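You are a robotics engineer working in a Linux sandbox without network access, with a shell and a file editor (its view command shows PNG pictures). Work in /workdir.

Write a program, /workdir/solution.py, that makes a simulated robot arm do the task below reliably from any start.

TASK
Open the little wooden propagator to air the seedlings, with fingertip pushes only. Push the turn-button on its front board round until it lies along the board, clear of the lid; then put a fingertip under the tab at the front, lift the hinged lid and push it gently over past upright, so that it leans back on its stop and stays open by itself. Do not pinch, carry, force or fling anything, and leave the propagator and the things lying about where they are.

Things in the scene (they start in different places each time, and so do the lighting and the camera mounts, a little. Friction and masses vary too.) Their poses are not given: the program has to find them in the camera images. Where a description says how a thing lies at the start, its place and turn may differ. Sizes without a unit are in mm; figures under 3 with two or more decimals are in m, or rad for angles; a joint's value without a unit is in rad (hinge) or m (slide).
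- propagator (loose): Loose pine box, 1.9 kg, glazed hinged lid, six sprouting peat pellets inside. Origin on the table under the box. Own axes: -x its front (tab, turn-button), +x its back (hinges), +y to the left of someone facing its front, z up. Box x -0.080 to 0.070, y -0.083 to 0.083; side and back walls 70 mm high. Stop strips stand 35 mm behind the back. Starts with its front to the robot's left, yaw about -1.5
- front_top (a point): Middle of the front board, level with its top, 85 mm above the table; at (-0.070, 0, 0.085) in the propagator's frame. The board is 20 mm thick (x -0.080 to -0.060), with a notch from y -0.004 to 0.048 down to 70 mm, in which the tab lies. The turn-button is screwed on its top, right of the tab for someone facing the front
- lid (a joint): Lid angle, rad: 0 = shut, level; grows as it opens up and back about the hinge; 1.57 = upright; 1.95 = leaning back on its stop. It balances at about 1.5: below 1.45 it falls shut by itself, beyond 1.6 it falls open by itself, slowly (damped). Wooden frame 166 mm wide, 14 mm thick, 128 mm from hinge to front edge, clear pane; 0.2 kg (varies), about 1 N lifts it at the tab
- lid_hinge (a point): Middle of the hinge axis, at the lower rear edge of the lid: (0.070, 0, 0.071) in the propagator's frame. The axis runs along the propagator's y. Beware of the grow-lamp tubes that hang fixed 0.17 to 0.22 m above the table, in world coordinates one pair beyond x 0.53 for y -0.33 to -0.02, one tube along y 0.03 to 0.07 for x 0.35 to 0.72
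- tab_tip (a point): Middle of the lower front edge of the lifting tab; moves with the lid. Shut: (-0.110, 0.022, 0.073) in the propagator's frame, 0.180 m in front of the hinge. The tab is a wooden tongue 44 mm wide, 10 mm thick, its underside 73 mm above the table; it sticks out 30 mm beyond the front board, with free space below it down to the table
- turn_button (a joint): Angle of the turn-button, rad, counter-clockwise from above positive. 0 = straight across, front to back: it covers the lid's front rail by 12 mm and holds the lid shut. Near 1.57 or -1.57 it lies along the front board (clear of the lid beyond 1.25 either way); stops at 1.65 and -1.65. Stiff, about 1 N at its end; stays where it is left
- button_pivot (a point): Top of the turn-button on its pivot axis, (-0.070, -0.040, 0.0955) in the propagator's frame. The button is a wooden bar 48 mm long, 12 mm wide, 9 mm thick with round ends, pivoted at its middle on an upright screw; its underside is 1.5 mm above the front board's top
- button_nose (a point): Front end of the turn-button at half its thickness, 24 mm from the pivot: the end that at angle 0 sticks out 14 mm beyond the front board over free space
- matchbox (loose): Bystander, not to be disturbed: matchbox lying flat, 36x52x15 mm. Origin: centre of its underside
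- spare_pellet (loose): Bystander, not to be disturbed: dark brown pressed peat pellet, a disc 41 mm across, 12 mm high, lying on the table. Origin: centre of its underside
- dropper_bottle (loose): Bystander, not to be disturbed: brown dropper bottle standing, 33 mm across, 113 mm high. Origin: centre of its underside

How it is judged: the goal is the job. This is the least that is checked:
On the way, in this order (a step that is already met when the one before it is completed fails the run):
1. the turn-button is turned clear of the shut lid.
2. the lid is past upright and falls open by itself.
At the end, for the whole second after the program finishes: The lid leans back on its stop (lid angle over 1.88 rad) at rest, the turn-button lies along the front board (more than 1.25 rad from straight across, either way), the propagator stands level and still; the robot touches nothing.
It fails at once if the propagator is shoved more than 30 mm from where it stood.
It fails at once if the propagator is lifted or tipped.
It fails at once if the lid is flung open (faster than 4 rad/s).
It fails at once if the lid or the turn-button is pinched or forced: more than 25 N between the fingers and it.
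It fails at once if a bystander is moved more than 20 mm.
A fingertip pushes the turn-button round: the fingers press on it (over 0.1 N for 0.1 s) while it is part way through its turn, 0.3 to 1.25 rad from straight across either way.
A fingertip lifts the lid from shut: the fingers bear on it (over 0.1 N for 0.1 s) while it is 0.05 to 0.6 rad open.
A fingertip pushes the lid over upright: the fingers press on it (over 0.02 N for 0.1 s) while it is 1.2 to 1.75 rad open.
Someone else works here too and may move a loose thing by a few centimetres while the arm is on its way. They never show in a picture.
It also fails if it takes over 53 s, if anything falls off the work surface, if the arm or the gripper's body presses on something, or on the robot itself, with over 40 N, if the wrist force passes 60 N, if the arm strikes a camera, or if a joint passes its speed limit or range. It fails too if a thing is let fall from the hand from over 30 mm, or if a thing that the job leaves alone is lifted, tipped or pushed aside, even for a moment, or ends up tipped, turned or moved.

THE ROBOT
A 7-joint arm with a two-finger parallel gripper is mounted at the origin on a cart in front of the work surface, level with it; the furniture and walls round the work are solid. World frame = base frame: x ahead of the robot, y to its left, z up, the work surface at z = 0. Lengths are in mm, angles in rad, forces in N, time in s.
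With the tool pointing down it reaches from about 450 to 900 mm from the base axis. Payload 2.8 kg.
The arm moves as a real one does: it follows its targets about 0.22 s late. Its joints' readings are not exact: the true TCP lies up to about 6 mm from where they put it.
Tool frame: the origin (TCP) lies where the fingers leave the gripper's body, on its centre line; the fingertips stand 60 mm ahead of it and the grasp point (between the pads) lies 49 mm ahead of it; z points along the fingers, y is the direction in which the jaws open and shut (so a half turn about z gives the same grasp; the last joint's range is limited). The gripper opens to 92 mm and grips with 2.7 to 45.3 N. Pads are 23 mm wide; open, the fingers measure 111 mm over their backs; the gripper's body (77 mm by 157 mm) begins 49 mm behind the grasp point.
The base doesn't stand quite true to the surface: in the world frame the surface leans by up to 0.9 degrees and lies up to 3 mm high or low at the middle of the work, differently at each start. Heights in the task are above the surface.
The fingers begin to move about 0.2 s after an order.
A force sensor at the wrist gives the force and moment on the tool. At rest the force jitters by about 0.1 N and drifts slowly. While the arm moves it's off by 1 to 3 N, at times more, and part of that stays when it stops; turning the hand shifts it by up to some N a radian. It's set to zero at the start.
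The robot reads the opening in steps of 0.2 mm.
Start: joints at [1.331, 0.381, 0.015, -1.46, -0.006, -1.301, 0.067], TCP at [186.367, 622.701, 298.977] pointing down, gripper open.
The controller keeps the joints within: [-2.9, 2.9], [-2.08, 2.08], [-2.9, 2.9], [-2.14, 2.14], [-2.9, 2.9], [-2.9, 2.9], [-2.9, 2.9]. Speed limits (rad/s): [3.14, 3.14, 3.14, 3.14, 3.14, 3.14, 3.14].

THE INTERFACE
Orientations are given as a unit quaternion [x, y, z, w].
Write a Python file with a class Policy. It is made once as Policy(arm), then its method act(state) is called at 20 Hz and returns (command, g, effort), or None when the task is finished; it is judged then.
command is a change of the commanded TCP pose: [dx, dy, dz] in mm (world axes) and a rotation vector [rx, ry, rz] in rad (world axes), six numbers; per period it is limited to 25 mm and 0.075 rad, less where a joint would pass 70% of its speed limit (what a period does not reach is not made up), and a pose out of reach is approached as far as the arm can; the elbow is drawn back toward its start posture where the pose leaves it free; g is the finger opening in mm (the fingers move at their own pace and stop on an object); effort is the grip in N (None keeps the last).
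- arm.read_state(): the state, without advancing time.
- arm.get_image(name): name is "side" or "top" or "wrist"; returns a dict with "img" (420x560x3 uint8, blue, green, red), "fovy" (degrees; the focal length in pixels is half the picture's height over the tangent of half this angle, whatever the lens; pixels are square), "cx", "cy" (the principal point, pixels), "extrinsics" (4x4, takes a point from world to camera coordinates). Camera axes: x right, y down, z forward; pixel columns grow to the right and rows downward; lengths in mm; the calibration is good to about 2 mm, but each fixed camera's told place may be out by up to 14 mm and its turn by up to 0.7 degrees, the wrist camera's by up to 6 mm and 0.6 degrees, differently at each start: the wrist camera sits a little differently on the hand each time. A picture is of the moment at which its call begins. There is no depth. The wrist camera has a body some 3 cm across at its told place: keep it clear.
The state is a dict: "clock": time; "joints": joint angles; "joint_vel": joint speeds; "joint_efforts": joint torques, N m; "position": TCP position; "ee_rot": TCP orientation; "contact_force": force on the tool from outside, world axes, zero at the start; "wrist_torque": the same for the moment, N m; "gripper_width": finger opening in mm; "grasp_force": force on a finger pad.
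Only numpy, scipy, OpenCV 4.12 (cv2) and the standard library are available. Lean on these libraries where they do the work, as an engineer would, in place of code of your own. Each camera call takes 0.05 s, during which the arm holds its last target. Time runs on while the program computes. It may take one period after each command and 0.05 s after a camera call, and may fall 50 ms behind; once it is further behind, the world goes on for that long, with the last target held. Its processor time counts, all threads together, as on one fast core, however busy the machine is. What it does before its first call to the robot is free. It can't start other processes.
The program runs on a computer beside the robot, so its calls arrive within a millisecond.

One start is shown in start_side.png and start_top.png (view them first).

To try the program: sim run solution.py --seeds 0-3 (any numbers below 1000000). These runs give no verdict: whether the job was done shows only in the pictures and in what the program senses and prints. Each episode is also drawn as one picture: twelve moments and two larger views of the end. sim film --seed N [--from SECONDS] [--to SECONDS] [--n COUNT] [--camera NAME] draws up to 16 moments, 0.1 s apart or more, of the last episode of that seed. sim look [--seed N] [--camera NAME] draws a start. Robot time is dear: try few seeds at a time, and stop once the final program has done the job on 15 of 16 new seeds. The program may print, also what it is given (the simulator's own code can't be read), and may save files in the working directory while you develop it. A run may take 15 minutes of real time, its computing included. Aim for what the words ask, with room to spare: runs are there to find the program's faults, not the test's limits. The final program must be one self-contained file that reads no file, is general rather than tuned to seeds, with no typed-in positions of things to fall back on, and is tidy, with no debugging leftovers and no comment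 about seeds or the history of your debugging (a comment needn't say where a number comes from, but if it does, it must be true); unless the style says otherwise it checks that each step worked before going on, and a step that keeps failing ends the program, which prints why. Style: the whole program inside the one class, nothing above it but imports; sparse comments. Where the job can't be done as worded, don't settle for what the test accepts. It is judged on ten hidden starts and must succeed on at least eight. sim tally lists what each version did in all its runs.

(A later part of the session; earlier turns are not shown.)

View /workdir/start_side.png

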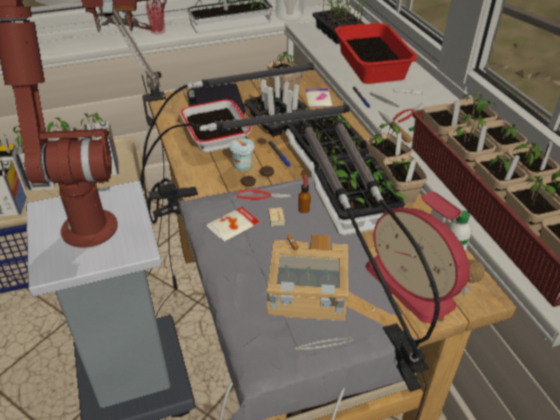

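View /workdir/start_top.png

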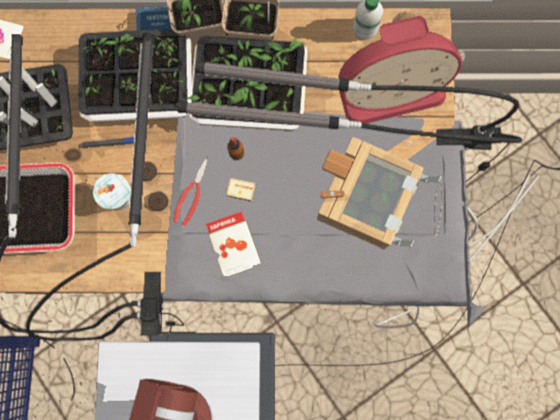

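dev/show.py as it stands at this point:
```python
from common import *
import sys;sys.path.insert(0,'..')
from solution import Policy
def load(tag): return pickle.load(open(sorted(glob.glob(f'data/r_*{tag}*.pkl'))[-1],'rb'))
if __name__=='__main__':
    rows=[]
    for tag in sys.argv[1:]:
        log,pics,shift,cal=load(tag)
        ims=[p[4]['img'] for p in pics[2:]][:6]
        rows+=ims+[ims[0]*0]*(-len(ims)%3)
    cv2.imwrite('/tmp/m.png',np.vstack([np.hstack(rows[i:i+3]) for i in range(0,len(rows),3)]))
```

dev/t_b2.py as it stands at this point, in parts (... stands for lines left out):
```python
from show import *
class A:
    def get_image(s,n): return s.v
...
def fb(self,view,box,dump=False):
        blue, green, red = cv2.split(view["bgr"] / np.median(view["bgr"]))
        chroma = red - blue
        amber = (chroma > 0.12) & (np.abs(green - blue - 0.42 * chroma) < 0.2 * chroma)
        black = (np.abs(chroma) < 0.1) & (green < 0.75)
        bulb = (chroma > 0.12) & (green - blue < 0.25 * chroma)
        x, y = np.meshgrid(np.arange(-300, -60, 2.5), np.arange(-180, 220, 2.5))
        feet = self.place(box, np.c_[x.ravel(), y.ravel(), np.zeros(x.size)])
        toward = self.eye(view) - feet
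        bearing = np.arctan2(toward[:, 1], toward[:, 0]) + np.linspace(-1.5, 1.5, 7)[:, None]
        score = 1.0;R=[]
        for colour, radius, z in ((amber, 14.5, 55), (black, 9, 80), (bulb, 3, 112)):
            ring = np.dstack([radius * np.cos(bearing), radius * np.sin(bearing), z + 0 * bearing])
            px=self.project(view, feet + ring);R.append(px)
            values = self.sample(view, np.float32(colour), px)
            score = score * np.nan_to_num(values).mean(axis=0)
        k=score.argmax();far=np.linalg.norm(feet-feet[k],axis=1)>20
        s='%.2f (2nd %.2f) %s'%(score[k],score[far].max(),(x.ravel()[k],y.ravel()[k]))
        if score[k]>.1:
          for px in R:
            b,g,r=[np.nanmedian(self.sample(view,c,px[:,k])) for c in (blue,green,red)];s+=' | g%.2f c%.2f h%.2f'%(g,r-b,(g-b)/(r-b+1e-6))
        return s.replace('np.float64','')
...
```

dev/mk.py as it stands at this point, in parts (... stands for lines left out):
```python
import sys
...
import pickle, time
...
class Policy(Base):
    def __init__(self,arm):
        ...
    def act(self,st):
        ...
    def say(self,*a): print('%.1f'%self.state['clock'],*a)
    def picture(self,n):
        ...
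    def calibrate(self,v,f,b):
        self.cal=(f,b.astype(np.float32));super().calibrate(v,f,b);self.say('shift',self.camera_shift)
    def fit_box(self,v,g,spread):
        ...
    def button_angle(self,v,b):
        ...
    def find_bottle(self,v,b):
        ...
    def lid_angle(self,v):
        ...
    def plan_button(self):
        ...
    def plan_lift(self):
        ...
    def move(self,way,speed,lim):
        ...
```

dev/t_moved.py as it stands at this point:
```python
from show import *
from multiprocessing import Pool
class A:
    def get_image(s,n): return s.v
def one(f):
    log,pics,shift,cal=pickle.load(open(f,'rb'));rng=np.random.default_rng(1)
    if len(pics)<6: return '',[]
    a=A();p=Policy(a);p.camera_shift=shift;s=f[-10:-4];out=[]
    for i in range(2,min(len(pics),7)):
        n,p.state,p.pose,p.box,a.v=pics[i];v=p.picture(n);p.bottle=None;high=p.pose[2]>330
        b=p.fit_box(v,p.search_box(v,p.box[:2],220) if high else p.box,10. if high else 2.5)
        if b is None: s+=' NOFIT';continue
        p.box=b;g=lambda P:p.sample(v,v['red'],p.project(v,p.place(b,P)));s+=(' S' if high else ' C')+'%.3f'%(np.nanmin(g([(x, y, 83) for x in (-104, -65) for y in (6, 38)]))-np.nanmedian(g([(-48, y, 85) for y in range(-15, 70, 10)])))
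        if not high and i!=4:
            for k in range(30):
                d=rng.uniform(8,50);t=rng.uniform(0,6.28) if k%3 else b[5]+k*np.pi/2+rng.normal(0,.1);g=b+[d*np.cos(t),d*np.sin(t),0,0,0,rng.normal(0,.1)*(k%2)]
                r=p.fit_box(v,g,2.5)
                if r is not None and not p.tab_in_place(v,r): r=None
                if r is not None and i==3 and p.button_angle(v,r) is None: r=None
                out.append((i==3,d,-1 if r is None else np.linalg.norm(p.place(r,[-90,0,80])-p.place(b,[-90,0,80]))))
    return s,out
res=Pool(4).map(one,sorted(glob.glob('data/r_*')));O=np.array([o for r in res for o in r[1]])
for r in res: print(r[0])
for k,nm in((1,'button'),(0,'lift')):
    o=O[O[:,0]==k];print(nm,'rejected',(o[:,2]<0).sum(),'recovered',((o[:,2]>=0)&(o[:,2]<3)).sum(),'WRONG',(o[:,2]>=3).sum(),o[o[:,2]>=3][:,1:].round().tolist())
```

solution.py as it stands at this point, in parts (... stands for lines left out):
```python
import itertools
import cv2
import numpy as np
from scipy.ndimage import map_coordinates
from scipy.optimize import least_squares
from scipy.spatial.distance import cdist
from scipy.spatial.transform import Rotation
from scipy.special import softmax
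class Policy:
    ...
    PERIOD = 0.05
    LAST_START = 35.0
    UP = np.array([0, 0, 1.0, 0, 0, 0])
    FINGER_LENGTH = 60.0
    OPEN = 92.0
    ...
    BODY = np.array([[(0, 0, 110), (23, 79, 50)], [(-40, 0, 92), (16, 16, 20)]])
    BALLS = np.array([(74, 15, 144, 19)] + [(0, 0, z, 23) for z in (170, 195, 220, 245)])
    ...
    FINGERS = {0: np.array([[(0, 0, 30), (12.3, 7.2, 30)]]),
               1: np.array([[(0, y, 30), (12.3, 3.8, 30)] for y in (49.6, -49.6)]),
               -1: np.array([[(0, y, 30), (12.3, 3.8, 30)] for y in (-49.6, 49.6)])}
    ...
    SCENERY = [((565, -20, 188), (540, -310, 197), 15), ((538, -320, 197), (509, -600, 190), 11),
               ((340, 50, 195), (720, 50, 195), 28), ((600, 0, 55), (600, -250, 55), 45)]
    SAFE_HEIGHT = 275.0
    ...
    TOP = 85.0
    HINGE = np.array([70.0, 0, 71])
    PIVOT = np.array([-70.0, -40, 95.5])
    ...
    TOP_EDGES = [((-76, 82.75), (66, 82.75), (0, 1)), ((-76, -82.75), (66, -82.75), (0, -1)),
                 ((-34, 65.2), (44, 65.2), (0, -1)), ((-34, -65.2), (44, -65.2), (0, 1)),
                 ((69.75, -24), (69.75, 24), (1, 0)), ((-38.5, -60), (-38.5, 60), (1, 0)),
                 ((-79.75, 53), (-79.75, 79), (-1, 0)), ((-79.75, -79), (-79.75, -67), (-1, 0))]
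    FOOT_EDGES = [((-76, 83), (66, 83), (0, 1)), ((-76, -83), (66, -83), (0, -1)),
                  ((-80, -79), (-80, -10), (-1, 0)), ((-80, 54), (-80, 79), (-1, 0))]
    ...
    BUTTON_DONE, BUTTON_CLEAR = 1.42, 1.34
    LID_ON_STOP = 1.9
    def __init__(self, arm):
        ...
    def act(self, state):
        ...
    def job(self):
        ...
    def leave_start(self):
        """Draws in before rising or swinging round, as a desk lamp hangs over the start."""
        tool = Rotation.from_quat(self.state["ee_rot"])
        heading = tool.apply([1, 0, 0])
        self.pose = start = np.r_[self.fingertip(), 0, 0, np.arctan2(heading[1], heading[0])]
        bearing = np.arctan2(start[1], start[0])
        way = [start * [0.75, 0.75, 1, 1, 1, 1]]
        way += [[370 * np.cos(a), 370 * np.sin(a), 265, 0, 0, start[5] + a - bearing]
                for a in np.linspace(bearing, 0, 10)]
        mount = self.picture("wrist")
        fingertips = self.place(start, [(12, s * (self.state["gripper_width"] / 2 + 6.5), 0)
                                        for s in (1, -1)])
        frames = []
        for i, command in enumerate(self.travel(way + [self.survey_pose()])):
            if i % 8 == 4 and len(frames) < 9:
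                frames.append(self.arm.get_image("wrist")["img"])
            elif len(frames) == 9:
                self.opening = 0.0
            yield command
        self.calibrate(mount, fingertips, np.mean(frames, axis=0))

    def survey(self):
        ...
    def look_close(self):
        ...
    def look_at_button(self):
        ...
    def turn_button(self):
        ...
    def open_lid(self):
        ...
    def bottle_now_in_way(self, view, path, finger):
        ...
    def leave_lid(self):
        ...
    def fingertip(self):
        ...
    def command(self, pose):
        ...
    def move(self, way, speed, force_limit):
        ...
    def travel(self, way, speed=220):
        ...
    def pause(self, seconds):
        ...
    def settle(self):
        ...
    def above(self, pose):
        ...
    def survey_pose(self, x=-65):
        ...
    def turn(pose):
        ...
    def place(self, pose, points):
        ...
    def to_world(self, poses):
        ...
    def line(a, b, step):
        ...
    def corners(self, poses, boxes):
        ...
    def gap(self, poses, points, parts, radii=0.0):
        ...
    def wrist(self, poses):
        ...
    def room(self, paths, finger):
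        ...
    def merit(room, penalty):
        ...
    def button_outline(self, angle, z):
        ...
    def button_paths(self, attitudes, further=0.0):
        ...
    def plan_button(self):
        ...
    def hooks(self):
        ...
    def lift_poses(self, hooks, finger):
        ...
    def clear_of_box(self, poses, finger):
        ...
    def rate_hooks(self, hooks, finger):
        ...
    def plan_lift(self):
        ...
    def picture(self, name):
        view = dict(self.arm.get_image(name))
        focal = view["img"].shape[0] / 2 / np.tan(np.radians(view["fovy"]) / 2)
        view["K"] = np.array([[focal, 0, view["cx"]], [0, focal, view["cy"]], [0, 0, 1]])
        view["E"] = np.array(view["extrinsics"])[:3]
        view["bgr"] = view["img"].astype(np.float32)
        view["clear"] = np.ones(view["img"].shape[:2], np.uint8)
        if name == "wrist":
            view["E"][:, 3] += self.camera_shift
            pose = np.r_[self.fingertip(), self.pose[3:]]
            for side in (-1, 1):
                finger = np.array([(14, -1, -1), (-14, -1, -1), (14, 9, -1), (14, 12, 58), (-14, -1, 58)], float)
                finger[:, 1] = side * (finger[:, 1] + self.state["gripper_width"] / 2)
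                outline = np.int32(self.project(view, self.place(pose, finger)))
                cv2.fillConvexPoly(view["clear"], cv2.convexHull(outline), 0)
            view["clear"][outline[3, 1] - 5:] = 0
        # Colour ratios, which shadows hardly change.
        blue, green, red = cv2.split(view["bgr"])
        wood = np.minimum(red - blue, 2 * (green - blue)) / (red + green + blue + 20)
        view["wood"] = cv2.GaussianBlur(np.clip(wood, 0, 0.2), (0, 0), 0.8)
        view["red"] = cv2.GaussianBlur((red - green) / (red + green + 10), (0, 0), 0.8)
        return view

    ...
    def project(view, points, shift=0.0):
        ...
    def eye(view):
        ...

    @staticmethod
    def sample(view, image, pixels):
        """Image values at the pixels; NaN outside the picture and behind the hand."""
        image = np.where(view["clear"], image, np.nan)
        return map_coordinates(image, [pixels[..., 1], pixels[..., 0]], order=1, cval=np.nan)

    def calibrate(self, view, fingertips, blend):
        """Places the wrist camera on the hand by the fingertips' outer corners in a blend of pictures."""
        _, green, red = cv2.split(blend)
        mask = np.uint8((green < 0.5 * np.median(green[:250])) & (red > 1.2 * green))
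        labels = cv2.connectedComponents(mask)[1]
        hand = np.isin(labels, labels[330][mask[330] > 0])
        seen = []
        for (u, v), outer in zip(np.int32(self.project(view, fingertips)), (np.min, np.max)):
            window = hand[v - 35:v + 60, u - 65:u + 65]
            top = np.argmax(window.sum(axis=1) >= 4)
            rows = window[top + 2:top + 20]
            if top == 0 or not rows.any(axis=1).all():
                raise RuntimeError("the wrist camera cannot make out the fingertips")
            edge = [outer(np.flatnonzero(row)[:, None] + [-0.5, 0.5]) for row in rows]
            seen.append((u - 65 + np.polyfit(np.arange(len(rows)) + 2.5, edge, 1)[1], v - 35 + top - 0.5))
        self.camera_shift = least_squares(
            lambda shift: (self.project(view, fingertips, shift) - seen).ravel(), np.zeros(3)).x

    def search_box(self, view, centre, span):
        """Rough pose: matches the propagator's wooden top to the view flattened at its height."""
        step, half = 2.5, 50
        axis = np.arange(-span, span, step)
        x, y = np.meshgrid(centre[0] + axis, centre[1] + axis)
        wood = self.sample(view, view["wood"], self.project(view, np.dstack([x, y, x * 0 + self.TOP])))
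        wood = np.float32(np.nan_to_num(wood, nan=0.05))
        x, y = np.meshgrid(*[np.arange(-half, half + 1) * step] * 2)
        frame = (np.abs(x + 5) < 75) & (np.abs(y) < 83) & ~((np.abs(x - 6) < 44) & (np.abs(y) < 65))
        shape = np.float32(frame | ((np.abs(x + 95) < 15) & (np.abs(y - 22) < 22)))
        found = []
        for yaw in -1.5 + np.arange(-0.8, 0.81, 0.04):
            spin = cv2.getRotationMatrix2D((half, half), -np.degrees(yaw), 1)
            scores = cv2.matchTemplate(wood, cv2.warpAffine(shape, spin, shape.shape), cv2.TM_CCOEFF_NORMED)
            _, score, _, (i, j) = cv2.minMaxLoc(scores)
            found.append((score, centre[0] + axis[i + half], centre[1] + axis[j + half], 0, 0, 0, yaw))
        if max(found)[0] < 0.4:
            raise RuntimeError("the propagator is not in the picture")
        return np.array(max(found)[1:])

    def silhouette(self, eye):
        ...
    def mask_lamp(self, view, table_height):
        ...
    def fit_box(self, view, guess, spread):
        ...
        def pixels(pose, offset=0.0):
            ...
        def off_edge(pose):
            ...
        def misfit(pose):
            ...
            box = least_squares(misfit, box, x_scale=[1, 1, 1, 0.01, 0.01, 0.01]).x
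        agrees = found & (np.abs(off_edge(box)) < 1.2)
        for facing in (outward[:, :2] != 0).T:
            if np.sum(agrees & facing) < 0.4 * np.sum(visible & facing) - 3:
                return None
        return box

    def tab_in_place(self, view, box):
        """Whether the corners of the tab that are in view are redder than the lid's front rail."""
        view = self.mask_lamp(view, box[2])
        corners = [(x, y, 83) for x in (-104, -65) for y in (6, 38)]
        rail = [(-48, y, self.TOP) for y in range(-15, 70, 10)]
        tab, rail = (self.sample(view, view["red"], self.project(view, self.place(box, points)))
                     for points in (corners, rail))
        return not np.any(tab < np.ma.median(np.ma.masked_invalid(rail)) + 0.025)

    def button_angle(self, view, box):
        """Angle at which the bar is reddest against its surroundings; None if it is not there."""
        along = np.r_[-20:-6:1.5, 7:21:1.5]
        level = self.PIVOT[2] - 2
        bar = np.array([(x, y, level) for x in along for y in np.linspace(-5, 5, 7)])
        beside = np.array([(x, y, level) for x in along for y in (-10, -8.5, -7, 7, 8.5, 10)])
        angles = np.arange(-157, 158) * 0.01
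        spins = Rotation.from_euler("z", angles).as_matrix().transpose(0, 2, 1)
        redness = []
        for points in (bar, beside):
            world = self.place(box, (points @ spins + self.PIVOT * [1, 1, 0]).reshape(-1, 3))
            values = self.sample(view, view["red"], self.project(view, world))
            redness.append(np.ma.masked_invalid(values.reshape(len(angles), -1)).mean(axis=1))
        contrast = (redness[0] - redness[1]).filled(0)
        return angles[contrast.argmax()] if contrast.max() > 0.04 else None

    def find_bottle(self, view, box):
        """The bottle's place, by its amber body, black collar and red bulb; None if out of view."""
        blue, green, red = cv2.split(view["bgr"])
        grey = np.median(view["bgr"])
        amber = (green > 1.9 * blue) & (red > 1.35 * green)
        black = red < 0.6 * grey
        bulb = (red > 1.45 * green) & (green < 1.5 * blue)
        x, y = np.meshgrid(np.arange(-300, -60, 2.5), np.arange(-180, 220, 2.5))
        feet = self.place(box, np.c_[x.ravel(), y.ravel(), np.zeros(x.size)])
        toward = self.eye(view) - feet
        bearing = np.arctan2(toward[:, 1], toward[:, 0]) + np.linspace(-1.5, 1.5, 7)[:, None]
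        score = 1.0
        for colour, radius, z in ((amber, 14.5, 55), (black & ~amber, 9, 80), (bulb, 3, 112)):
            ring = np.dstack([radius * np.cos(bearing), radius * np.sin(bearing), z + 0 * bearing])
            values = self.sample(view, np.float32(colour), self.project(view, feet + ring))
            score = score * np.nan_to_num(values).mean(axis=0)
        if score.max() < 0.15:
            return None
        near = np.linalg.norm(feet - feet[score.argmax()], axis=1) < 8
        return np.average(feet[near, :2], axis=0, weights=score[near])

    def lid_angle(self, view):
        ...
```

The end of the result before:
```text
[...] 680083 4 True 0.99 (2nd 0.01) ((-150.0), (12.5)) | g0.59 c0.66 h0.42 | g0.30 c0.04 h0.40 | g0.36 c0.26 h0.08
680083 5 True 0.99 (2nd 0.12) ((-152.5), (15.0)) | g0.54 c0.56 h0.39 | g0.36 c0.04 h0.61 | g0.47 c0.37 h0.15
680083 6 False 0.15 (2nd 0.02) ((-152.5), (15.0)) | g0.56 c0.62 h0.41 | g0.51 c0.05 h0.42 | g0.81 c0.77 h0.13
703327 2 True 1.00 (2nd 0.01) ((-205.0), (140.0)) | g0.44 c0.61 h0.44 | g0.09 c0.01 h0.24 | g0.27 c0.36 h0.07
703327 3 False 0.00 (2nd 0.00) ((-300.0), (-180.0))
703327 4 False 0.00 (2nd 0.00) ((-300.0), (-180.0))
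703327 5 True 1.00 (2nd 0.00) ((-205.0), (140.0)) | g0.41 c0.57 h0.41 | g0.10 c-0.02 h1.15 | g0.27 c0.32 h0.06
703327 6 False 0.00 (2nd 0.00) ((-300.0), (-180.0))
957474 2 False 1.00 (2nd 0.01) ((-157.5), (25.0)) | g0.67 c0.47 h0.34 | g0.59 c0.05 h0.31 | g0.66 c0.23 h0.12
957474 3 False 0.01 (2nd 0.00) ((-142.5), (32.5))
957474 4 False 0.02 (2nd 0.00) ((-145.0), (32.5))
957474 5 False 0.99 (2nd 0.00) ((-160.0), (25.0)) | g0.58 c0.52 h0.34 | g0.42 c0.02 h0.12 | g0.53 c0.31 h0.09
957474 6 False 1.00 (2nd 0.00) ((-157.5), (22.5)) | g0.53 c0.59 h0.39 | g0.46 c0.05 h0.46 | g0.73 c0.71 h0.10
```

```bash
cd /workdir/dev; cp ../solution.py v10.py; cat > t_cal2.py <<'E'
from show import *
from scipy.optimize import minimize
from scipy.ndimage import map_coordinates
class A:
    def get_image(s,n): return s.v
# outer edge direction of the finger
for f in sorted(glob.glob('data/r_*')):
    log,pics,shift,cal=pickle.load(open(f,'rb'))
    if cal is None or not shift.any(): continue
    a=A();p=Policy(a);n,p.state,p.pose,p.box,a.v=pics[1];v=p.picture(n);tips,blend=cal
    g=np.log(cv2.GaussianBlur(blend[...,1],(0,0),.6)+10);o=[]
    for s in (1,-1):
        best=[]
        for dy in np.arange(-2,6,.1):
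            P=p.place(p.pose,[(12,s*(p.state['gripper_width']/2+6.5+dy*t),20*t) for t in np.linspace(.1,1,30)])
            q=p.project(v,P,shift);best.append(((map_coordinates(g,[q[:,1],q[:,0]-s],order=1)-map_coordinates(g,[q[:,1],q[:,0]+s],order=1)).mean(),dy))
        o.append(np.round(max(best),2))
    print(f[-10:-4],shift,o,p.project(v,P,shift)[[0,-1]].round())
E
python3 t_cal2.py | paste - -
```

```text
301319 [ 2.33 -2.9   1.46] [array([1.58, 1.3 ]), array([1.41, 1.6 ])] [[482. 250.]	 [524. 272.]]
002343 [1.97 5.93 1.92] [array([1.17, 1.7 ]), array([0.93, 1.4 ])] [[480. 274.]	 [522. 300.]]
002366 [ 1.06  2.12 -2.44] [array([1.42, 1.2 ]), array([1.13, 2.  ])] [[483. 265.]	 [527. 290.]]
343566 [2.83 5.8  2.32] [array([1. , 1.5]), array([0.69, 1.3 ])] [[482. 274.]	 [524. 299.]]
471802 [-2.04  3.11 -0.14] [array([0.66, 1.6 ]), array([1.07, 0.7 ])] [[471. 267.]	 [512. 292.]]
160740 [ 0.86 -0.69  3.47] [array([1.06, 0.7 ]), array([0.94, 2.2 ])] [[475. 255.]	 [516. 277.]]
160844 [2.83 5.8  2.32] [array([1. , 1.5]), array([0.69, 1.3 ])] [[482. 274.]	 [524. 299.]]
161967 [-3.68 -3.37  0.27] [array([1.28, 0.8 ]), array([1.38, 1.8 ])] [[466. 249.]	 [507. 271.]]
162235 [-1.63  2.01 -3.36] [array([1.29, 0.4 ]), array([1.21, 2.  ])] [[477. 265.]	 [520. 290.]]
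519837 [ 0.86 -0.69  3.47] [array([1.06, 0.7 ]), array([0.94, 2.2 ])] [[475. 255.]	 [516. 277.]]
521967 [-1.65  5.31  2.7 ] [array([1.37, 1.2 ]), array([1.13, 1.3 ])] [[469. 272.]	 [509. 297.]]
522316 [-0.71 -0.24  1.13] [array([1.23, 0.6 ]), array([1.19, 2.1 ])] [[474. 257.]	 [515. 280.]]
523698 [-0.07  1.78  1.8 ] [array([1.43, 1.8 ]), array([1.15, 0.7 ])] [[475. 263.]	 [516. 287.]]
680083 [1.65 1.67 5.16] [array([0.98, 1.1 ]), array([1.03, 1.4 ])] [[475. 261.]	 [515. 284.]]
703327 [-0.77  1.93  1.47] [array([1.27, 0.9 ]), array([1.01, 2.2 ])] [[473. 263.]	 [514. 287.]]
957474 [-0.73 -2.05 -0.68] [array([0.93, 1.5 ]), array([0.98, 1.2 ])] [[476. 252.]	 [518. 275.]]
```

```bash
cd /workdir; python3 - <<'E'
s=open('solution.py').read()
a=s.index('    def calibrate(self');b=s.index('    def search_box(self')
s=s[:a]+'''    def calibrate(self, view, pose, blend):
        """Places the wrist camera on the hand by the open fingertips' outline in a blend of pictures."""
        half = self.OPEN / 2 + 6.3
        points, outward = [], []
        for side in (1, -1):
            points += [*np.linspace((12, side * (half + 0.1), 1.5), (12, side * (half + 0.7), 10), 8),
                       *np.linspace((12, side * (half - 0.8), 0), (12, side * (half - 2.6), 0), 4)]
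            outward += [(-side, 0)] * 8 + [(0, -1)] * 4
        points, outward = self.place(pose, points), np.array(outward)
        view = dict(view, clear=True)
        grid = np.array(list(itertools.product(range(-6, 7), repeat=3)))
        shift = np.zeros(3)
        for step in (1.4, 0.4, 0.1):
            light = cv2.GaussianBlur(blend[..., 1], (0, 0), 0.6 + step)
            pixels = self.project(view, points, (shift + step * grid)[:, None])
            outside, inside = (self.sample(view, light, pixels + s * (1 + step) * outward) for s in (1, -1))
            contrast = np.mean((outside - inside) / (outside + inside), axis=1)
            shift = shift + step * grid[contrast.argmax()]
        if contrast.max() < 0.12:
            raise RuntimeError("the wrist camera cannot make out the fingertips")
        self.camera_shift = shift

'''+s[b:]
s=s.replace('''        fingertips = self.place(start, [(12, s * (self.state["gripper_width"] / 2 + 6.5), 0)
                                        for s in (1, -1)])
''','')
s=s.replace('self.calibrate(mount, fingertips, np.mean','self.calibrate(mount, start, np.mean')
a=s.index('        blue, green, red = cv2.split(view["bgr"])\n        grey');b=s.index('        x, y = np.meshgrid(np.arange(-300')
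s=s[:a]+'''        # Told apart by hue, which haze on the lens hardly changes.
        blue, green, red = cv2.split(view["bgr"] / np.median(view["bgr"]))
        chroma = red - blue
        hue = np.where(chroma > 0.1, (green - blue) / np.maximum(chroma, 0.1), np.inf)
        amber, bulb = np.abs(hue - 0.4) < 0.2, hue < 0.25
        black = (np.abs(chroma) < 0.12) & (green < 0.92)
'''+s[b:]
s=s.replace('(black & ~amber, 9, 80)','(black, 9, 80)').replace('if score.max() < 0.15:','if score.max() < 0.45:')
open('solution.py','w').write(s)
E
cd dev; cat > t_haze.py <<'E'
from show import *
from multiprocessing import Pool
import time
class A:
    def get_image(s,n): return s.v
AL=float(sys.argv[1])
def haze(img,rng,at):
    y,x=np.mgrid[:420,:560];c=at+rng.normal(0,40,2);sg=rng.uniform(40,110)
    al=AL*np.exp(-((x-c[0])**2+(y-c[1])**2)/2/sg**2)[...,None]
    return img*(1-al)+al*np.median(img)*rng.uniform(1.1,1.6)
def cal(f):
    log,pics,shift,cal=pickle.load(open(f,'rb'));rng=np.random.default_rng(0)
    if cal is None: return ''
    a=A();p=Policy(a);n,p.state,p.pose,p.box,a.v=pics[1];v=p.picture(n);b=cal[1].astype(float);t=time.time();p.calibrate(v,p.pose,b);t=time.time()-t;s0=p.camera_shift;e=[]
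    for k in range(8):
        try: p.calibrate(v,p.pose,haze(b,rng,np.array([(180,260),(470,260)][k%2])));e.append(np.abs(p.camera_shift-s0).max())
        except RuntimeError: e.append(99)
    return f'{f[-10:-4]} {s0} diff {s0-shift} haze {max(e):.2f} t{t:.2f}'
def one(r):
    t,i,st,pose,sh,v0,b,bo=r;rng=np.random.default_rng(i)
    a=A();p=Policy(a);p.camera_shift=sh;p.state=st;p.pose=pose;a.v=v0;v=p.picture('wrist');high=pose[2]>330
    bo=p.find_bottle(v,b);bt=p.button_angle(v,b);s=f'{t} {i} {"S" if high else "C"} bottle {None if bo is None else p.turn(b).inv().apply(np.r_[bo,0]-b[:3])[:2].round()}';E=[0];B=[0]
    for k in range(10):
        at=p.project(v,np.r_[bo,60] if bo is not None and k%2 else p.place(b,[-70,0,85]))
        a.v=dict(v0,img=np.uint8(np.clip(haze(v0['img'],rng,at),0,255)));w=p.picture('wrist')
        r=p.fit_box(w,p.search_box(w,b[:2],220) if high else b+np.r_[rng.normal(0,1,3),0,0,0],10. if high else 2.5)
        if r is None: s+=' nofit';r=b
        elif not high and not p.tab_in_place(w,r): s+=' notab'
        E.append(np.linalg.norm(p.place(r,[-90,0,80])-p.place(b,[-90,0,80])))
        if i<6:
            x=p.button_angle(w,r)
            if x is None: s+=' nobtn'
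            else: B.append(abs((x-bt+np.pi/2)%np.pi-np.pi/2))
        x=p.find_bottle(w,r)
        if (x is None)!=(bo is None) or (x is not None and np.linalg.norm(x-bo)>6): s+=' bottle!'
    return s+f' err {max(E):.1f} btn {max(B):.2f}'
P=Pool(4)
print('\n'.join(filter(None,P.map(cal,sorted(glob.glob('data/r_*'))))))
print('\n'.join(P.map(one,pickle.load(open('views.pkl','rb')))))
E
OMP_NUM_THREADS=1 python3 t_haze.py 0.4
```

```text
301319 [ 2.4 -2.8  1.4] diff [ 0.07  0.1  -0.06] haze 0.60 t0.05
002343 [1.8 5.9 1.6] diff [-0.17 -0.03 -0.32] haze 0.10 t0.04
002360 [ 1.4 -0.5  2.9] diff [ 1.4 -0.5  2.9] haze 1.30 t0.07
002366 [ 1.3  2.2 -3. ] diff [ 0.24  0.08 -0.56] haze 0.30 t0.06
343566 [2.8 5.8 2.8] diff [-0.03 -0.    0.48] haze 0.10 t0.07
471802 [-2.4  3.3  0.1] diff [-0.36  0.19  0.24] haze 1.00 t0.04
160740 [ 1.4 -0.5  2.9] diff [ 0.54  0.19 -0.57] haze 1.30 t0.05
160844 [2.8 5.8 2.8] diff [-0.03 -0.    0.48] haze 0.10 t0.04
161967 [-3.4 -3.2  0.5] diff [0.28 0.17 0.23] haze 1.50 t0.04
162235 [-1.1  2.2 -3.9] diff [ 0.53  0.19 -0.54] haze 1.20 t0.04
519837 [ 1.4 -0.5  2.9] diff [ 0.54  0.19 -0.57] haze 1.30 t0.04
521967 [-1.6  5.5  2.6] diff [ 0.05  0.19 -0.1 ] haze 0.10 t0.04
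522316 [-0.2  0.   0.6] diff [ 0.51  0.24 -0.53] haze 1.60 t0.04
523698 [-0.4  2.   1.9] diff [-0.33  0.22  0.1 ] haze 0.80 t0.04
680083 [1.8 1.8 5.5] diff [0.15 0.13 0.34] haze 0.50 t0.04
703327 [-0.3  2.1  1.1] diff [ 0.47  0.17 -0.37] haze 1.30 t0.07
890583 [2.7 0.  1.6] diff [2.7 0.  1.6] haze 0.20 t0.04
957474 [-0.8 -2.  -0.5] diff [-0.07  0.05  0.18] haze 0.20 t0.03
301319 2 S bottle [-283.  159.] err 0.3 btn 0.05
301319 3 C bottle None err 0.3 btn 0.01
301319 4 C bottle None err 0.1 btn 0.03
301319 5 S bottle [-283.  158.] err 1.7 btn 0.02
002343 2 S bottle [-289.   83.] err 2.4 btn 0.02
002343 3 C bottle None notab notab err 0.4 btn 0.00
002343 4 C bottle None notab notab notab err 0.3 btn 0.01
002343 5 S bottle [-288.   83.] err 1.3 btn 0.01
002343 6 C bottle None notab notab notab notab notab notab err 0.3 btn 0.00
002366 2 S bottle None err 0.3 btn 0.01
002366 3 C bottle None notab notab notab notab err 0.3 btn 0.03
002366 4 C bottle None notab notab notab notab err 0.4 btn 0.01
002366 5 S bottle None err 0.7 btn 0.01
002366 6 C bottle None err 0.3 btn 0.00
471802 2 S bottle [-253.  -58.] err 0.7 btn 0.01
471802 3 C bottle None err 0.2 btn 0.02
471802 4 C bottle None err 0.3 btn 0.04
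471802 5 S bottle [-251.  -55.] err 0.2 btn 0.02
160740 2 S bottle None err 0.6 btn 0.01
160740 3 C bottle None err 0.1 btn 0.01
160740 4 C bottle None err 0.1 btn 0.02
160740 5 S bottle [-208.  168.] err 0.2 btn 0.04
160740 6 C bottle None err 0.2 btn 0.00
160844 2 S bottle [-154.   56.] err 1.6 btn 0.01
160844 3 C bottle None notab notab notab notab notab notab notab notab err 0.6 btn 0.01
160844 4 C bottle [-147.   52.] notab notab notab notab notab notab err 0.4 btn 0.02
160844 5 S bottle [-155.   56.] err 1.8 btn 0.02
160844 6 C bottle [-160.   55.] err 1.4 btn 0.00
161967 2 S bottle [-151.  -68.] err 0.3 btn 0.01
161967 3 C bottle None nobtn err 0.4 btn 0.07
161967 4 C bottle None err 0.6 btn 0.01
161967 5 S bottle [-150.  -68.] err 0.5 btn 0.01
161967 6 C bottle None err 0.4 btn 0.00
162235 2 S bottle [-294.  -32.] err 0.5 btn 0.01
162235 3 C bottle None err 0.5 btn 0.01
162235 4 C bottle None nobtn err 0.3 btn 0.02
162235 5 S bottle [-295.  -32.] err 0.7 btn 0.00
162235 6 C bottle None err 0.6 btn 0.00
521967 2 S bottle [-233.  160.] err 0.3 btn 0.01
521967 3 C bottle None notab notab notab notab err 0.7 btn 0.01
521967 4 C bottle None notab notab notab notab err 0.3 btn 0.02
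521967 5 S bottle [-233.  160.] nobtn err 0.6 btn 0.01
521967 6 C bottle None nofit nofit nofit nofit nofit nofit nofit err 3.5 btn 0.00
522316 2 S bottle None err 0.7 btn 0.01
522316 3 C bottle None notab notab err 0.7 btn 0.02
522316 4 C bottle None notab notab notab err 0.5 btn 0.02
522316 5 S bottle None err 1.6 btn 0.00
522316 6 C bottle None err 0.3 btn 0.00
523698 2 S bottle [-214.  161.] err 0.3 btn 0.01
523698 3 C bottle None err 0.3 btn 0.00
523698 4 C bottle None err 0.1 btn 0.02
523698 5 S bottle [-214.  159.] err 0.2 btn 0.02
523698 6 C bottle None err 0.1 btn 0.00
680083 2 S bottle [-152.   14.] err 1.8 btn 0.02
680083 3 C bottle [-151.   12.] notab notab notab notab notab err 0.8 btn 0.03
680083 4 C bottle [-151.   13.] notab notab notab notab notab notab notab notab err 0.7 btn 0.02
680083 5 S bottle [-152.   15.] err 1.6 btn 0.01
680083 6 C bottle None notab notab notab notab notab err 0.3 btn 0.00
703327 2 S bottle [-206.  140.] err 0.4 btn 0.01
703327 3 C bottle None notab notab err 0.3 btn 0.01
703327 4 C bottle None notab notab notab notab err 0.2 btn 0.01
703327 5 S bottle [-206.  140.] err 1.4 btn 0.01
703327 6 C bottle None err 0.1 btn 0.00
957474 2 S bottle [-158.   25.] err 0.9 btn 0.02
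957474 3 C bottle None notab notab notab notab notab notab notab notab notab err 0.2 btn 0.01
957474 4 C bottle None notab notab notab notab notab notab notab notab err 0.5 btn 0.00
957474 5 S bottle [-159.   25.] nobtn err 0.4 btn 0.03
957474 6 C bottle [-159.   23.] notab notab notab err 0.6 btn 0.00
```

```bash
cd /workdir; python3 - <<'E'
s=open('solution.py').read()
a=s.index('    def calibrate(self');b=s.index('    def search_box(self')
s=s[:a]+'''    def calibrate(self, view, pose, blend):
        """Places the wrist camera on the hand by the open fingertips' outer corners in a blend of pictures."""
        light = cv2.GaussianBlur(blend[..., 1], (0, 0), 0.8)
        grid = np.array(list(itertools.product(range(-30, 31), repeat=2)))
        corners = np.array([(12, side * (self.OPEN / 2 + 6.3), 0) for side in (1, -1)])
        seen = []
        for corner, side in zip(corners, (1, -1)):
            back = np.linspace((0, 0.1 * side, 1.5), (0, 0.7 * side, 10), 8)
            end = np.linspace((0, -0.8 * side, 0), (0, -2.6 * side, 0), 4)
            outward = np.array([(0, 0)] + [(-side, 0)] * len(back) + [(0, -1)] * len(end))
            outline = self.project(view, self.place(pose, np.vstack([corner, corner + back, corner + end])))
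            for step in (1.0, 0.05):
                tries = outline + step * grid[:, None]
                outside, inside = (self.sample({"clear": True}, light, tries + s * outward) for s in (1.3, -1.3))
                contrast = np.mean((outside - inside) / (outside + inside), axis=1)
                outline = tries[contrast.argmax()]
            if contrast.max() < 0.08:
                raise RuntimeError("the wrist camera cannot make out the fingertips")
            seen.append(outline[0])
        self.camera_shift = least_squares(
            lambda shift: (self.project(view, self.place(pose, corners), shift) - seen).ravel(), np.zeros(3)).x

'''+s[b:]
open('solution.py','w').write(s)
E
cd dev; OMP_NUM_THREADS=1 python3 t_haze.py 0.4 | head -18
cat > t_h2.py <<'E'
from show import *
import sys;sys.argv=['',0.4]
src=open('t_haze.py').read();exec(src[:src.index('def cal(')])
R={}
for t,i,st,pose,sh,v0,b,bo in pickle.load(open('views.pkl','rb')):
    rng=np.random.default_rng(i);a=A();p=Policy(a);p.camera_shift=sh;p.state=st;p.pose=pose;a.v=v0;v=p.picture('wrist');high=pose[2]>330
    if high or (t,i)==('521967',6): continue
    for k in range(6):
        a.v=dict(v0,img=np.uint8(np.clip(haze(v0['img'],rng,p.project(v,p.place(b,[-70,0,85]))),0,255))) if k else v0;w=p.mask_lamp(p.picture('wrist'),0)
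        bl,g,r=cv2.split(cv2.GaussianBlur(w['bgr'],(0,0),1.0))
        for nm,im in (('old',w['red']),('h5',(r-g)/(np.abs(r-bl)+5)),('h15',(r-g)/(np.abs(r-bl)+15)),('mx40',(r-g)/np.maximum(r-bl,40)),('mx25',(r-g)/np.maximum(r-bl,25))):
            G=lambda P,bb=b:p.sample(w,im,p.project(w,p.place(bb,P)))
            C=[(x, y, 83) for x in (-104, -65) for y in (6, 38)];RL=[(-48, y, 85) for y in range(-15, 70, 10)]
            neg=[]
            for d in ((0,18),(0,-18),(18,0),(-18,0),(0,30),(0,-30),(-30,0),(30,0)):
                bb=b.copy();bb[:3]=p.place(b,[*d,0]);neg.append(np.nanmin(G(C,bb))-np.nanmedian(G(RL,bb)))
            R.setdefault(nm,[]).append((k,np.nanmin(G(C))-np.nanmedian(G(RL)),np.nanmin(G(C)),np.nanmedian(G(RL)),*neg))
for nm,x in R.items():
    x=np.array(x);print(nm,'clean',np.percentile(x[x[:,0]==0,1],[0,10,50]).round(3),'haze',np.nanpercentile(x[:,1],[0,2,10,50]).round(3),'tab',np.nanpercentile(x[:,2],[0,2,50]).round(2),'rail',np.nanpercentile(x[:,3],[50,98,100]).round(2),'neg',np.nanpercentile(x[:,4:],95,axis=0).round(2))
E
python3 t_h2.py 2>&1 | grep -v Warn
```

```text
301319 [ 2.52 -2.84  1.22] diff [ 0.19  0.05 -0.24] haze 0.58 t0.05
002343 [2.09 6.04 2.21] diff [0.12 0.12 0.29] haze 0.22 t0.05
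002360 [ 1.05 -0.56  3.62] diff [ 1.05 -0.56  3.62] haze 0.19 t0.08
002366 [ 1.25  2.19 -2.48] diff [ 0.19  0.07 -0.04] haze 0.18 t0.05
343566 [2.93 5.96 3.14] diff [0.1  0.16 0.82] haze 0.14 t0.05
471802 [-2.15  3.29  0.47] diff [-0.1   0.18  0.61] haze 0.18 t0.04
160740 [ 1.05 -0.56  3.62] diff [0.19 0.13 0.15] haze 0.19 t0.05
160844 [2.93 5.96 3.14] diff [0.1  0.16 0.82] haze 0.14 t0.04
161967 [-3.82 -3.25  0.44] diff [-0.15  0.12  0.17] haze 0.45 t0.04
162235 [-1.45  2.26 -2.98] diff [0.18 0.25 0.37] haze 0.20 t0.04
519837 [ 1.05 -0.56  3.62] diff [0.19 0.13 0.15] haze 0.19 t0.04
521967 [-1.65  5.55  3.73] diff [0.   0.24 1.04] haze 0.30 t0.05
522316 [-0.61 -0.1   1.64] diff [0.11 0.14 0.51] haze 0.24 t0.04
523698 [-0.01  1.96  2.36] diff [0.06 0.17 0.56] haze 0.32 t0.04
680083 [1.76 1.83 5.82] diff [0.11 0.16 0.66] haze 0.28 t0.04
703327 [-0.7   2.09  2.1 ] diff [0.07 0.16 0.63] haze 0.27 t0.06
890583 [2.68 0.08 1.62] diff [2.68 0.08 1.62] haze 0.08 t0.04
957474 [-0.76 -1.99 -0.81] diff [-0.03  0.06 -0.13] haze 0.08 t0.06
old clean [0.04 0.07 0.11] haze [-0.04 -0.01  0.01  0.05] tab [0.06 0.08 0.12] rail [0.07 0.13 0.13] neg [ 0.05  0.    0.12 -0.05  0.1  -0.01 -0.05  0.01]
h5 clean [0.05 0.06 0.15] haze [0.03 0.04 0.05 0.15] tab [0.44 0.45 0.51] rail [0.36 0.46 0.46] neg [ 0.2   0.06  0.86  0.04  0.24  0.07 -0.    0.12]
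h15 clean [0.01 0.05 0.13] haze [-0.02 -0.01  0.03  0.11] tab [0.33 0.34 0.44] rail [0.3  0.42 0.42] neg [ 0.14  0.04  0.53 -0.14  0.21 -0.02 -0.13  0.06]
mx40 clean [0.06 0.07 0.17] haze [-0.07  0.    0.06  0.15] tab [0.31 0.36 0.55] rail [0.38 0.49 0.49] neg [ 0.16  0.02  0.51 -0.28  0.29 -0.04 -0.29  0.03]
mx25 clean [0.06 0.07 0.17] haze [0.05 0.06 0.07 0.17] tab [0.5  0.52 0.55] rail [0.39 0.49 0.49] neg [ 0.16  0.03  0.55 -0.24  0.25  0.02 -0.25  0.05]
```

```bash
cd /workdir; python3 - <<'E'
s=open('solution.py').read()
a=s.index('    def tab_in_place(self');b=s.index('    def button_angle(self')
s=s[:a]+'''    def tab_in_place(self, view, box):
        """Whether the corners of the tab that are in view are of a redder hue than the lid's front rail."""
        view = self.mask_lamp(view, box[2])
        blue, green, red = cv2.split(cv2.GaussianBlur(view["bgr"], (0, 0), 1.0))
        redness = (red - green) / np.maximum(red - blue, 25)
        corners = [(x, y, 83) for x in (-104, -65) for y in (6, 38)]
        rail = [(-48, y, self.TOP) for y in range(-15, 70, 10)]
        tab, rail = (self.sample(view, redness, self.project(view, self.place(box, points)))
                     for points in (corners, rail))
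        return not np.any(tab < np.ma.median(np.ma.masked_invalid(rail)) + 0.03)

'''+s[b:]
s=s.replace('if contrast.max() > 0.04 else None','if contrast.max() > 0.025 else None')
open('solution.py','w').write(s)
E
cd dev; export OMP_NUM_THREADS=1; python3 t_haze.py 0.4 | tail -n +19 | grep -E "no|!|btn 0.[1-9]|btn [1-9]|err [3-9]"; echo; python3 t_haze.py 0.55 | grep -E "no|!|btn 0.[1-9]|btn [1-9]|err [3-9]|haze [1-9]"; python3 t_moved.py | tail -2
cat > t_h3.py <<'E'
from show import *
import sys;sys.argv=['',0.4]
src=open('t_haze.py').read();exec(src[:src.index('def cal(')])
for f in sorted(glob.glob('data/r_*')):
    log,pics,shift,cal=pickle.load(open(f,'rb'));rng=np.random.default_rng(0)
    if len(pics)<8 or f[-10:-4] in('343566','002366'): continue
    a=A();p=Policy(a);p.camera_shift=shift;n,p.state,p.pose,p.box,v0=pics[-1];o=[]
    for k in range(8):
        a.v=v0;v=p.picture(n)
        if k: a.v=dict(v0,img=np.uint8(np.clip(haze(v0['img'],rng,p.project(v,p.place(p.box,[135,22,230]))),0,255)))
        try:o.append(round(float(p.lid_angle(p.picture(n))),2))
        except RuntimeError:o.append(None)
    print(f[-10:-4],o)
E
python3 t_h3.py
```

```text
521967 6 C bottle None nofit nofit nofit nofit nofit nofit nofit err 3.5 btn 0.00

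301319 [ 2.52 -2.84  1.22] diff [ 0.19  0.05 -0.24] haze 14.53 t0.08
002360 [ 1.05 -0.56  3.62] diff [ 1.05 -0.56  3.62] haze 12.31 t0.08
160740 [ 1.05 -0.56  3.62] diff [0.19 0.13 0.15] haze 12.31 t0.08
161967 [-3.82 -3.25  0.44] diff [-0.15  0.12  0.17] haze 9.00 t0.07
519837 [ 1.05 -0.56  3.62] diff [0.19 0.13 0.15] haze 12.31 t0.05
522316 [-0.61 -0.1   1.64] diff [0.11 0.14 0.51] haze 11.65 t0.05
523698 [-0.01  1.96  2.36] diff [0.06 0.17 0.56] haze 10.42 t0.07
957474 [-0.76 -1.99 -0.81] diff [-0.03  0.06 -0.13] haze 13.45 t0.04
002343 6 C bottle None notab err 0.4 btn 0.00
521967 5 S bottle [-233.  160.] nobtn err 1.4 btn 0.01
521967 6 C bottle None nofit nofit nofit nofit nofit nofit err 3.5 btn 0.00
680083 6 C bottle None nofit err 0.3 btn 0.00
957474 2 S bottle [-158.   25.] bottle! bottle! bottle! err 1.3 btn 0.02
957474 5 S bottle [-159.   25.] err 1.0 btn 0.35
button rejected 453 recovered 24 WRONG 3 [[9.0, 17.0], [20.0, 17.0], [14.0, 17.0]]
lift rejected 386 recovered 3 WRONG 1 [[13.0, 15.0]]
002343 [1.96, 1.96, 1.96, 1.96, 1.96, 1.96, 1.96, 1.96]
160740 [1.94, 1.94, 1.94, 1.94, 1.94, 1.94, 1.94, 1.94]
160844 [1.96, 1.96, 1.96, 1.96, 1.96, 1.96, 1.96, 1.96]
161967 [1.95, 1.95, 1.95, 1.95, 1.95, 1.95, 1.95, 1.95]
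162235 [1.95, 1.95, 1.95, 1.95, 1.95, 1.95, 1.95, 1.95]
519837 [1.95, 1.95, 1.95, 1.95, 1.95, 1.95, 1.95, 1.95]
521967 [1.96, 1.96, 1.96, 1.96, 1.96, 1.96, 1.96, 1.96]
522316 [1.95, 1.95, 1.95, 1.95, 1.95, 1.95, 1.95, 1.95]
523698 [1.96, 1.96, 1.96, 1.96, 1.96, 1.96, 1.96, 1.95]
680083 [1.94, 1.94, 1.94, 1.94, 1.94, 1.94, 1.94, 1.94]
703327 [1.95, 1.95, 1.95, 1.95, 1.95, 1.95, 1.95, 1.95]
957474 [1.95, 1.95, 1.95, 1.95, 1.95, 1.95, 1.95, 1.95]
```

```bash
cd /workdir; python3 - <<'E'
s=open('solution.py').read()
s=s.replace('''                contrast = np.mean((outside - inside) / (outside + inside), axis=1)
''','''                falls = np.split(((outside - inside) / (outside + inside))[:, 1:], [len(back)], axis=1)
                contrast = np.prod([np.maximum(fall.mean(axis=1), 0) for fall in falls], axis=0) ** 0.5
''')
s=s.replace('''        corners = [(x, y, 83) for x in (-104, -65) for y in (6, 38)]
''','''        sides = [(x, y, 83) for x in (-104, -91, -78, -65) for y in (6, 38)]
''').replace('for points in (corners, rail))','for points in (sides, rail))').replace('Whether the corners of the tab that are in view are of a redder hue','Whether both sides of the tab, where in view, are of a redder hue')
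open('solution.py','w').write(s)
E
cd dev; export OMP_NUM_THREADS=1; python3 t_haze.py 0.4 > /tmp/h.txt; head -18 /tmp/h.txt; tail -n +19 /tmp/h.txt| grep -E "no|!|btn 0.[1-9]|btn [1-9]|err [3-9]"; echo; python3 t_haze.py 0.55 | grep -E "no|!|btn 0.[1-9]|btn [1-9]|err [3-9]|haze [1-9]"; python3 t_moved.py | tail -2
```

```text
301319 [ 2.52 -2.84  1.22] diff [ 0.19  0.05 -0.24] haze 0.48 t0.09
002343 [2.09 6.04 2.21] diff [0.12 0.12 0.29] haze 0.22 t0.08
002360 [ 1.01 -0.58  3.71] diff [ 1.01 -0.58  3.71] haze 0.22 t0.09
002366 [ 1.25  2.19 -2.48] diff [ 0.19  0.07 -0.04] haze 0.18 t0.08
343566 [2.94 5.99 3.16] diff [0.11 0.19 0.84] haze 0.22 t0.09
471802 [-2.18  3.28  0.58] diff [-0.13  0.18  0.72] haze 0.29 t0.07
160740 [ 1.01 -0.58  3.71] diff [0.15 0.11 0.24] haze 0.22 t0.09
160844 [2.94 5.99 3.16] diff [0.11 0.19 0.84] haze 0.22 t0.07
161967 [-3.8  -3.27  0.49] diff [-0.13  0.1   0.22] haze 0.45 t0.07
162235 [-1.47  2.25 -2.91] diff [0.16 0.24 0.45] haze 0.28 t0.07
519837 [ 1.01 -0.58  3.71] diff [0.15 0.11 0.24] haze 0.22 t0.07
521967 [-1.65  5.55  3.73] diff [0.   0.24 1.04] haze 0.30 t0.07
522316 [-0.61 -0.11  1.64] diff [0.11 0.13 0.51] haze 0.29 t0.07
523698 [-0.04  1.96  2.5 ] diff [0.02 0.17 0.69] haze 0.40 t0.08
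680083 [1.76 1.83 5.82] diff [0.11 0.16 0.66] haze 0.25 t0.07
703327 [-0.7   2.09  2.1 ] diff [0.07 0.16 0.63] haze 0.27 t0.08
890583 [2.68 0.07 1.72] diff [2.68 0.07 1.72] haze 0.19 t0.08
957474 [-0.76 -1.99 -0.81] diff [-0.03  0.06 -0.13] haze 0.18 t0.07
521967 6 C bottle None nofit nofit nofit nofit nofit nofit nofit err 3.5 btn 0.00

002343 6 C bottle None notab err 0.4 btn 0.00
521967 5 S bottle [-233.  160.] nobtn err 1.4 btn 0.01
521967 6 C bottle None nofit nofit nofit nofit nofit nofit err 3.5 btn 0.00
680083 6 C bottle None nofit err 0.3 btn 0.00
957474 2 S bottle [-158.   25.] bottle! bottle! bottle! err 1.3 btn 0.02
957474 5 S bottle [-159.   25.] err 1.0 btn 0.35
button rejected 453 recovered 24 WRONG 3 [[9.0, 17.0], [20.0, 17.0], [14.0, 17.0]]
lift rejected 386 recovered 3 WRONG 1 [[13.0, 15.0]]
```

```bash
cd /workdir; sed -i "s/self.cal=(f,b.astype/self.cal=(None,b.astype/" dev/mk.py; python3 dev/mk.py; sim run dev/dbg.py --seeds 305,309 | grep -v drawn; sim tally | tail -2; cd dev; sed -i 's/out.append((i==3,d,/r is not None and np.linalg.norm(r[:2]-b[:2])>5 and print(f[-10:-4],i,p.turn(b).inv().apply(r[:3]-b[:3]).round());out.append((i==3,d,/' t_moved.py; OMP_NUM_THREADS=1 python3 t_moved.py | grep '\['
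```

```text
seed 305: ran (35.42 s, 0.37 s of it while the program computed)
  peaks (forces smoothed over 0.04 s; joint_speed as a share of its limit): {'wrist_N': 1.8, 'joint_speed': 0.52}
  printed:
    5.5 shift [2.68 0.07 1.72]
    6.2 fit [ 412.04 -405.35    0.23    0.01   -0.     -1.83] [-0.46 -0.35  0.23  0.01 -0.   -0.01]
    6.2 button -0.42
    6.2 bottle None
    6.2 btn [[0. 0. 0.]] [22.] 33.0
    9.4 fit [ 412.99 -404.88   -0.94    0.     -0.     -1.83] [ 0.95  0.47 -1.17 -0.   -0.    0.01]
    9.4 button -0.43
    10.7 move 20 4 True maxF 0.7 q [-0.31  0.28 -0.29 -1.97  0.1  -0.9   1.17] err 3.4
    12.7 move 18 6 True maxF 1.9 q [-0.36  0.33 -0.24 -1.91  0.1  -0.92  1.18] err 1.7
    14.6 fit [ 412.82 -404.81   -0.89    0.01   -0.     -1.83] [-0.18  0.07  0.05  0.    0.   -0.  ]
    14.6 button -1.51
    17.9 fit [ 411.42 -406.15    0.68    0.01    0.     -1.83] [-1.4   1.17  0.68  0.01  0.   -0.01]
    17.9 button -1.43
    17.9 bottle None
    17.9 lift (1, array([[-110.  ,   22.  ,   73.  ,    0.  ,    1.  ,    0.  ,   -0.  ,   -0.36,    0.  ]])) [20.19] 21.0
    21.3 fit [ 413.22 -405.07   -1.11    0.01   -0.     -1.83] [ 1.03  0.54 -0.68  0.   -0.   -0.  ]
    21.3 bottle None
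    23.9 move 30 4 True maxF 1.0 q [-0.16  0.36 -0.18 -2.1  -0.46 -0.71  1.85] err 2.3
    29.9 move 58 6.5 True maxF 1.9 q [-0.52  0.26 -0.23 -1.75 -0.31 -0.99  1.24] err 1.9
    33.5 lid 1.9400000000000004
    34.1 lid 1.9400000000000004
    Done: the lid leans on its stop.
    tag 1799223537491
seed 309: ran (35.59 s, 0.79 s of it while the program computed)
  peaks (forces smoothed over 0.04 s; joint_speed as a share of its limit): {'wrist_N': 3.32, 'joint_speed': 0.42}
  printed:
    5.4 shift [-0.76 -1.99 -0.81]
    6.0 fit [ 436.37 -328.95    1.13    0.01    0.     -1.35] [-1.13  1.05  1.13  0.01  0.   -0.01]
    6.0 button -0.27
    6.0 bottle [-157.93   24.68   -2.02]
    6.0 btn [[0. 0. 0.]] [20.18] 20.0
    9.4 fit [ 438.18 -329.27    0.39   -0.      0.     -1.34] [ 1.81 -0.32 -0.74 -0.01 -0.    0.  ]
    9.4 button -0.25
    10.7 move 20 4 True maxF 1.2 q [-0.18  0.2  -0.35 -2.07  0.09 -0.88  0.77] err 3.1
    12.9 move 18 6 True maxF 2.5 q [-0.17  0.25 -0.33 -2.02  0.1  -0.89  0.79] err 1.4
    14.9 fit [ 438.34 -329.17    0.26   -0.     -0.     -1.34] [ 0.15  0.1  -0.13 -0.   -0.    0.  ]
    14.9 button -1.48
    18.1 fit [ 436.78 -329.46    1.41    0.      0.     -1.35] [ 0.94 -0.29  1.41  0.    0.   -0.01]
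    18.1 button -1.41
    18.1 bottle [-158.47   24.22   -1.89]
    18.1 lift (-1, array([[-101.59,    0.  ,   73.  ,   -1.  ,    0.  ,    0.  ,    0.5 ,   -0.  ,   -0.03]])) [10.3] 10.0
    21.8 fit [ 438.02 -329.39    0.87    0.     -0.     -1.34] [-0.73  0.29  0.33  0.01  0.    0.  ]
    21.8 bottle [-158.23   24.13   -1.48]
    24.4 move 30 4 True maxF 0.8 q [-0.18  0.26 -0.43 -2.13  0.91 -0.6   0.08] err 2.6
    30.0 move 58 6.5 True maxF 3.5 q [-0.65  0.31 -0.18 -1.61  0.57 -1.03  0.31] err 1.9
    33.7 lid 1.9500000000000004
    34.2 lid 1.9500000000000004
    Done: the lid leans on its stop.
    tag 1799223537411
2 run
version 13, dev/dbg.py: 2 runs, on seeds 305,309; peak wrist force 3 N, highest fall 0 mm, largest shift of a thing to be left alone 0 mm
The program as it stands hasn't run.
161967 3 [  1. -17.   0.]
161967 3 [  1. -16.   0.]
161967 3 [  1. -17.   1.]
161967 6 [ -1. -18.   1.]
button rejected 510 recovered 27 WRONG 3 [[9.0, 17.0], [20.0, 17.0], [14.0, 17.0]]
lift rejected 445 recovered 4 WRONG 1 [[13.0, 15.0]]
```

```bash
cd /workdir; python3 - <<'E'
s=open('solution.py').read()
s=s.replace("return not np.any(tab < np.ma.median(np.ma.masked_invalid(rail)) + 0.03)","return not (np.any(tab < 0.3) or np.any(tab < np.ma.median(np.ma.masked_invalid(rail)) + 0.03))")
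open('solution.py','w').write(s)
E
cd dev; export OMP_NUM_THREADS=1; python3 t_moved.py | tail -2;  python3 t_haze.py 0.4 | tail -n +19 | grep -E "no|!"; cd ..; awk 'length>115{print FNR": "length}' solution.py; sed -n '/def leave_start/,/def survey(/p;/def calibrate/,/def search_box/p;/def find_bottle/,/def lid_angle/p' solution.py
```

```text
button rejected 513 recovered 27 WRONG 0 []
lift rejected 446 recovered 4 WRONG 0 []
521967 6 C bottle None nofit nofit nofit nofit nofit nofit nofit err 3.5 btn 0.00
    def leave_start(self):
        """Draws in before rising or swinging round, as a desk lamp hangs over the start."""
        tool = Rotation.from_quat(self.state["ee_rot"])
        heading = tool.apply([1, 0, 0])
        self.pose = start = np.r_[self.fingertip(), 0, 0, np.arctan2(heading[1], heading[0])]
        bearing = np.arctan2(start[1], start[0])
        way = [start * [0.75, 0.75, 1, 1, 1, 1]]
        way += [[370 * np.cos(a), 370 * np.sin(a), 265, 0, 0, start[5] + a - bearing]
                for a in np.linspace(bearing, 0, 10)]
        mount = self.picture("wrist")
        frames = []
        for i, command in enumerate(self.travel(way + [self.survey_pose()])):
            if i % 8 == 4 and len(frames) < 9:
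                frames.append(self.arm.get_image("wrist")["img"])
            elif len(frames) == 9:
                self.opening = 0.0
            yield command
        self.calibrate(mount, start, np.mean(frames, axis=0))

    def survey(self):
    def calibrate(self, view, pose, blend):
        """Places the wrist camera on the hand by the open fingertips' outer corners in a blend of pictures."""
        light = cv2.GaussianBlur(blend[..., 1], (0, 0), 0.8)
        grid = np.array(list(itertools.product(range(-30, 31), repeat=2)))
        corners = np.array([(12, side * (self.OPEN / 2 + 6.3), 0) for side in (1, -1)])
        seen = []
        for corner, side in zip(corners, (1, -1)):
            back = np.linspace((0, 0.1 * side, 1.5), (0, 0.7 * side, 10), 8)
            end = np.linspace((0, -0.8 * side, 0), (0, -2.6 * side, 0), 4)
            outward = np.array([(0, 0)] + [(-side, 0)] * len(back) + [(0, -1)] * len(end))
            outline = self.project(view, self.place(pose, np.vstack([corner, corner + back, corner + end])))
            for step in (1.0, 0.05):
                tries = outline + step * grid[:, None]
                outside, inside = (self.sample({"clear": True}, light, tries + s * outward) for s in (1.3, -1.3))
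                falls = np.split(((outside - inside) / (outside + inside))[:, 1:], [len(back)], axis=1)
                contrast = np.prod([np.maximum(fall.mean(axis=1), 0) for fall in falls], axis=0) ** 0.5
                outline = tries[contrast.argmax()]
            if contrast.max() < 0.08:
                raise RuntimeError("the wrist camera cannot make out the fingertips")
            seen.append(outline[0])
        self.camera_shift = least_squares(
            lambda shift: (self.project(view, self.place(pose, corners), shift) - seen).ravel(), np.zeros(3)).x

    def search_box(self, view, centre, span):
    def find_bottle(self, view, box):
        """The bottle's place, by its amber body, black collar and red bulb; None if out of view."""
        # Told apart by hue, which haze on the lens hardly changes.
        blue, green, red = cv2.split(view["bgr"] / np.median(view["bgr"]))
        chroma = red - blue
        hue = np.where(chroma > 0.1, (green - blue) / np.maximum(chroma, 0.1), np.inf)
        amber, bulb = np.abs(hue - 0.4) < 0.2, hue < 0.25
        black = (np.abs(chroma) < 0.12) & (green < 0.92)
        x, y = np.meshgrid(np.arange(-300, -60, 2.5), np.arange(-180, 220, 2.5))
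        feet = self.place(box, np.c_[x.ravel(), y.ravel(), np.zeros(x.size)])
        toward = self.eye(view) - feet
        bearing = np.arctan2(toward[:, 1], toward[:, 0]) + np.linspace(-1.5, 1.5, 7)[:, None]
        score = 1.0
        for colour, radius, z in ((amber, 14.5, 55), (black, 9, 80), (bulb, 3, 112)):
            ring = np.dstack([radius * np.cos(bearing), radius * np.sin(bearing), z + 0 * bearing])
            values = self.sample(view, np.float32(colour), self.project(view, feet + ring))
            score = score * np.nan_to_num(values).mean(axis=0)
        if score.max() < 0.45:
            return None
        near = np.linalg.norm(feet - feet[score.argmax()], axis=1) < 8
        return np.average(feet[near, :2], axis=0, weights=score[near])

    def lid_angle(self, view):
```

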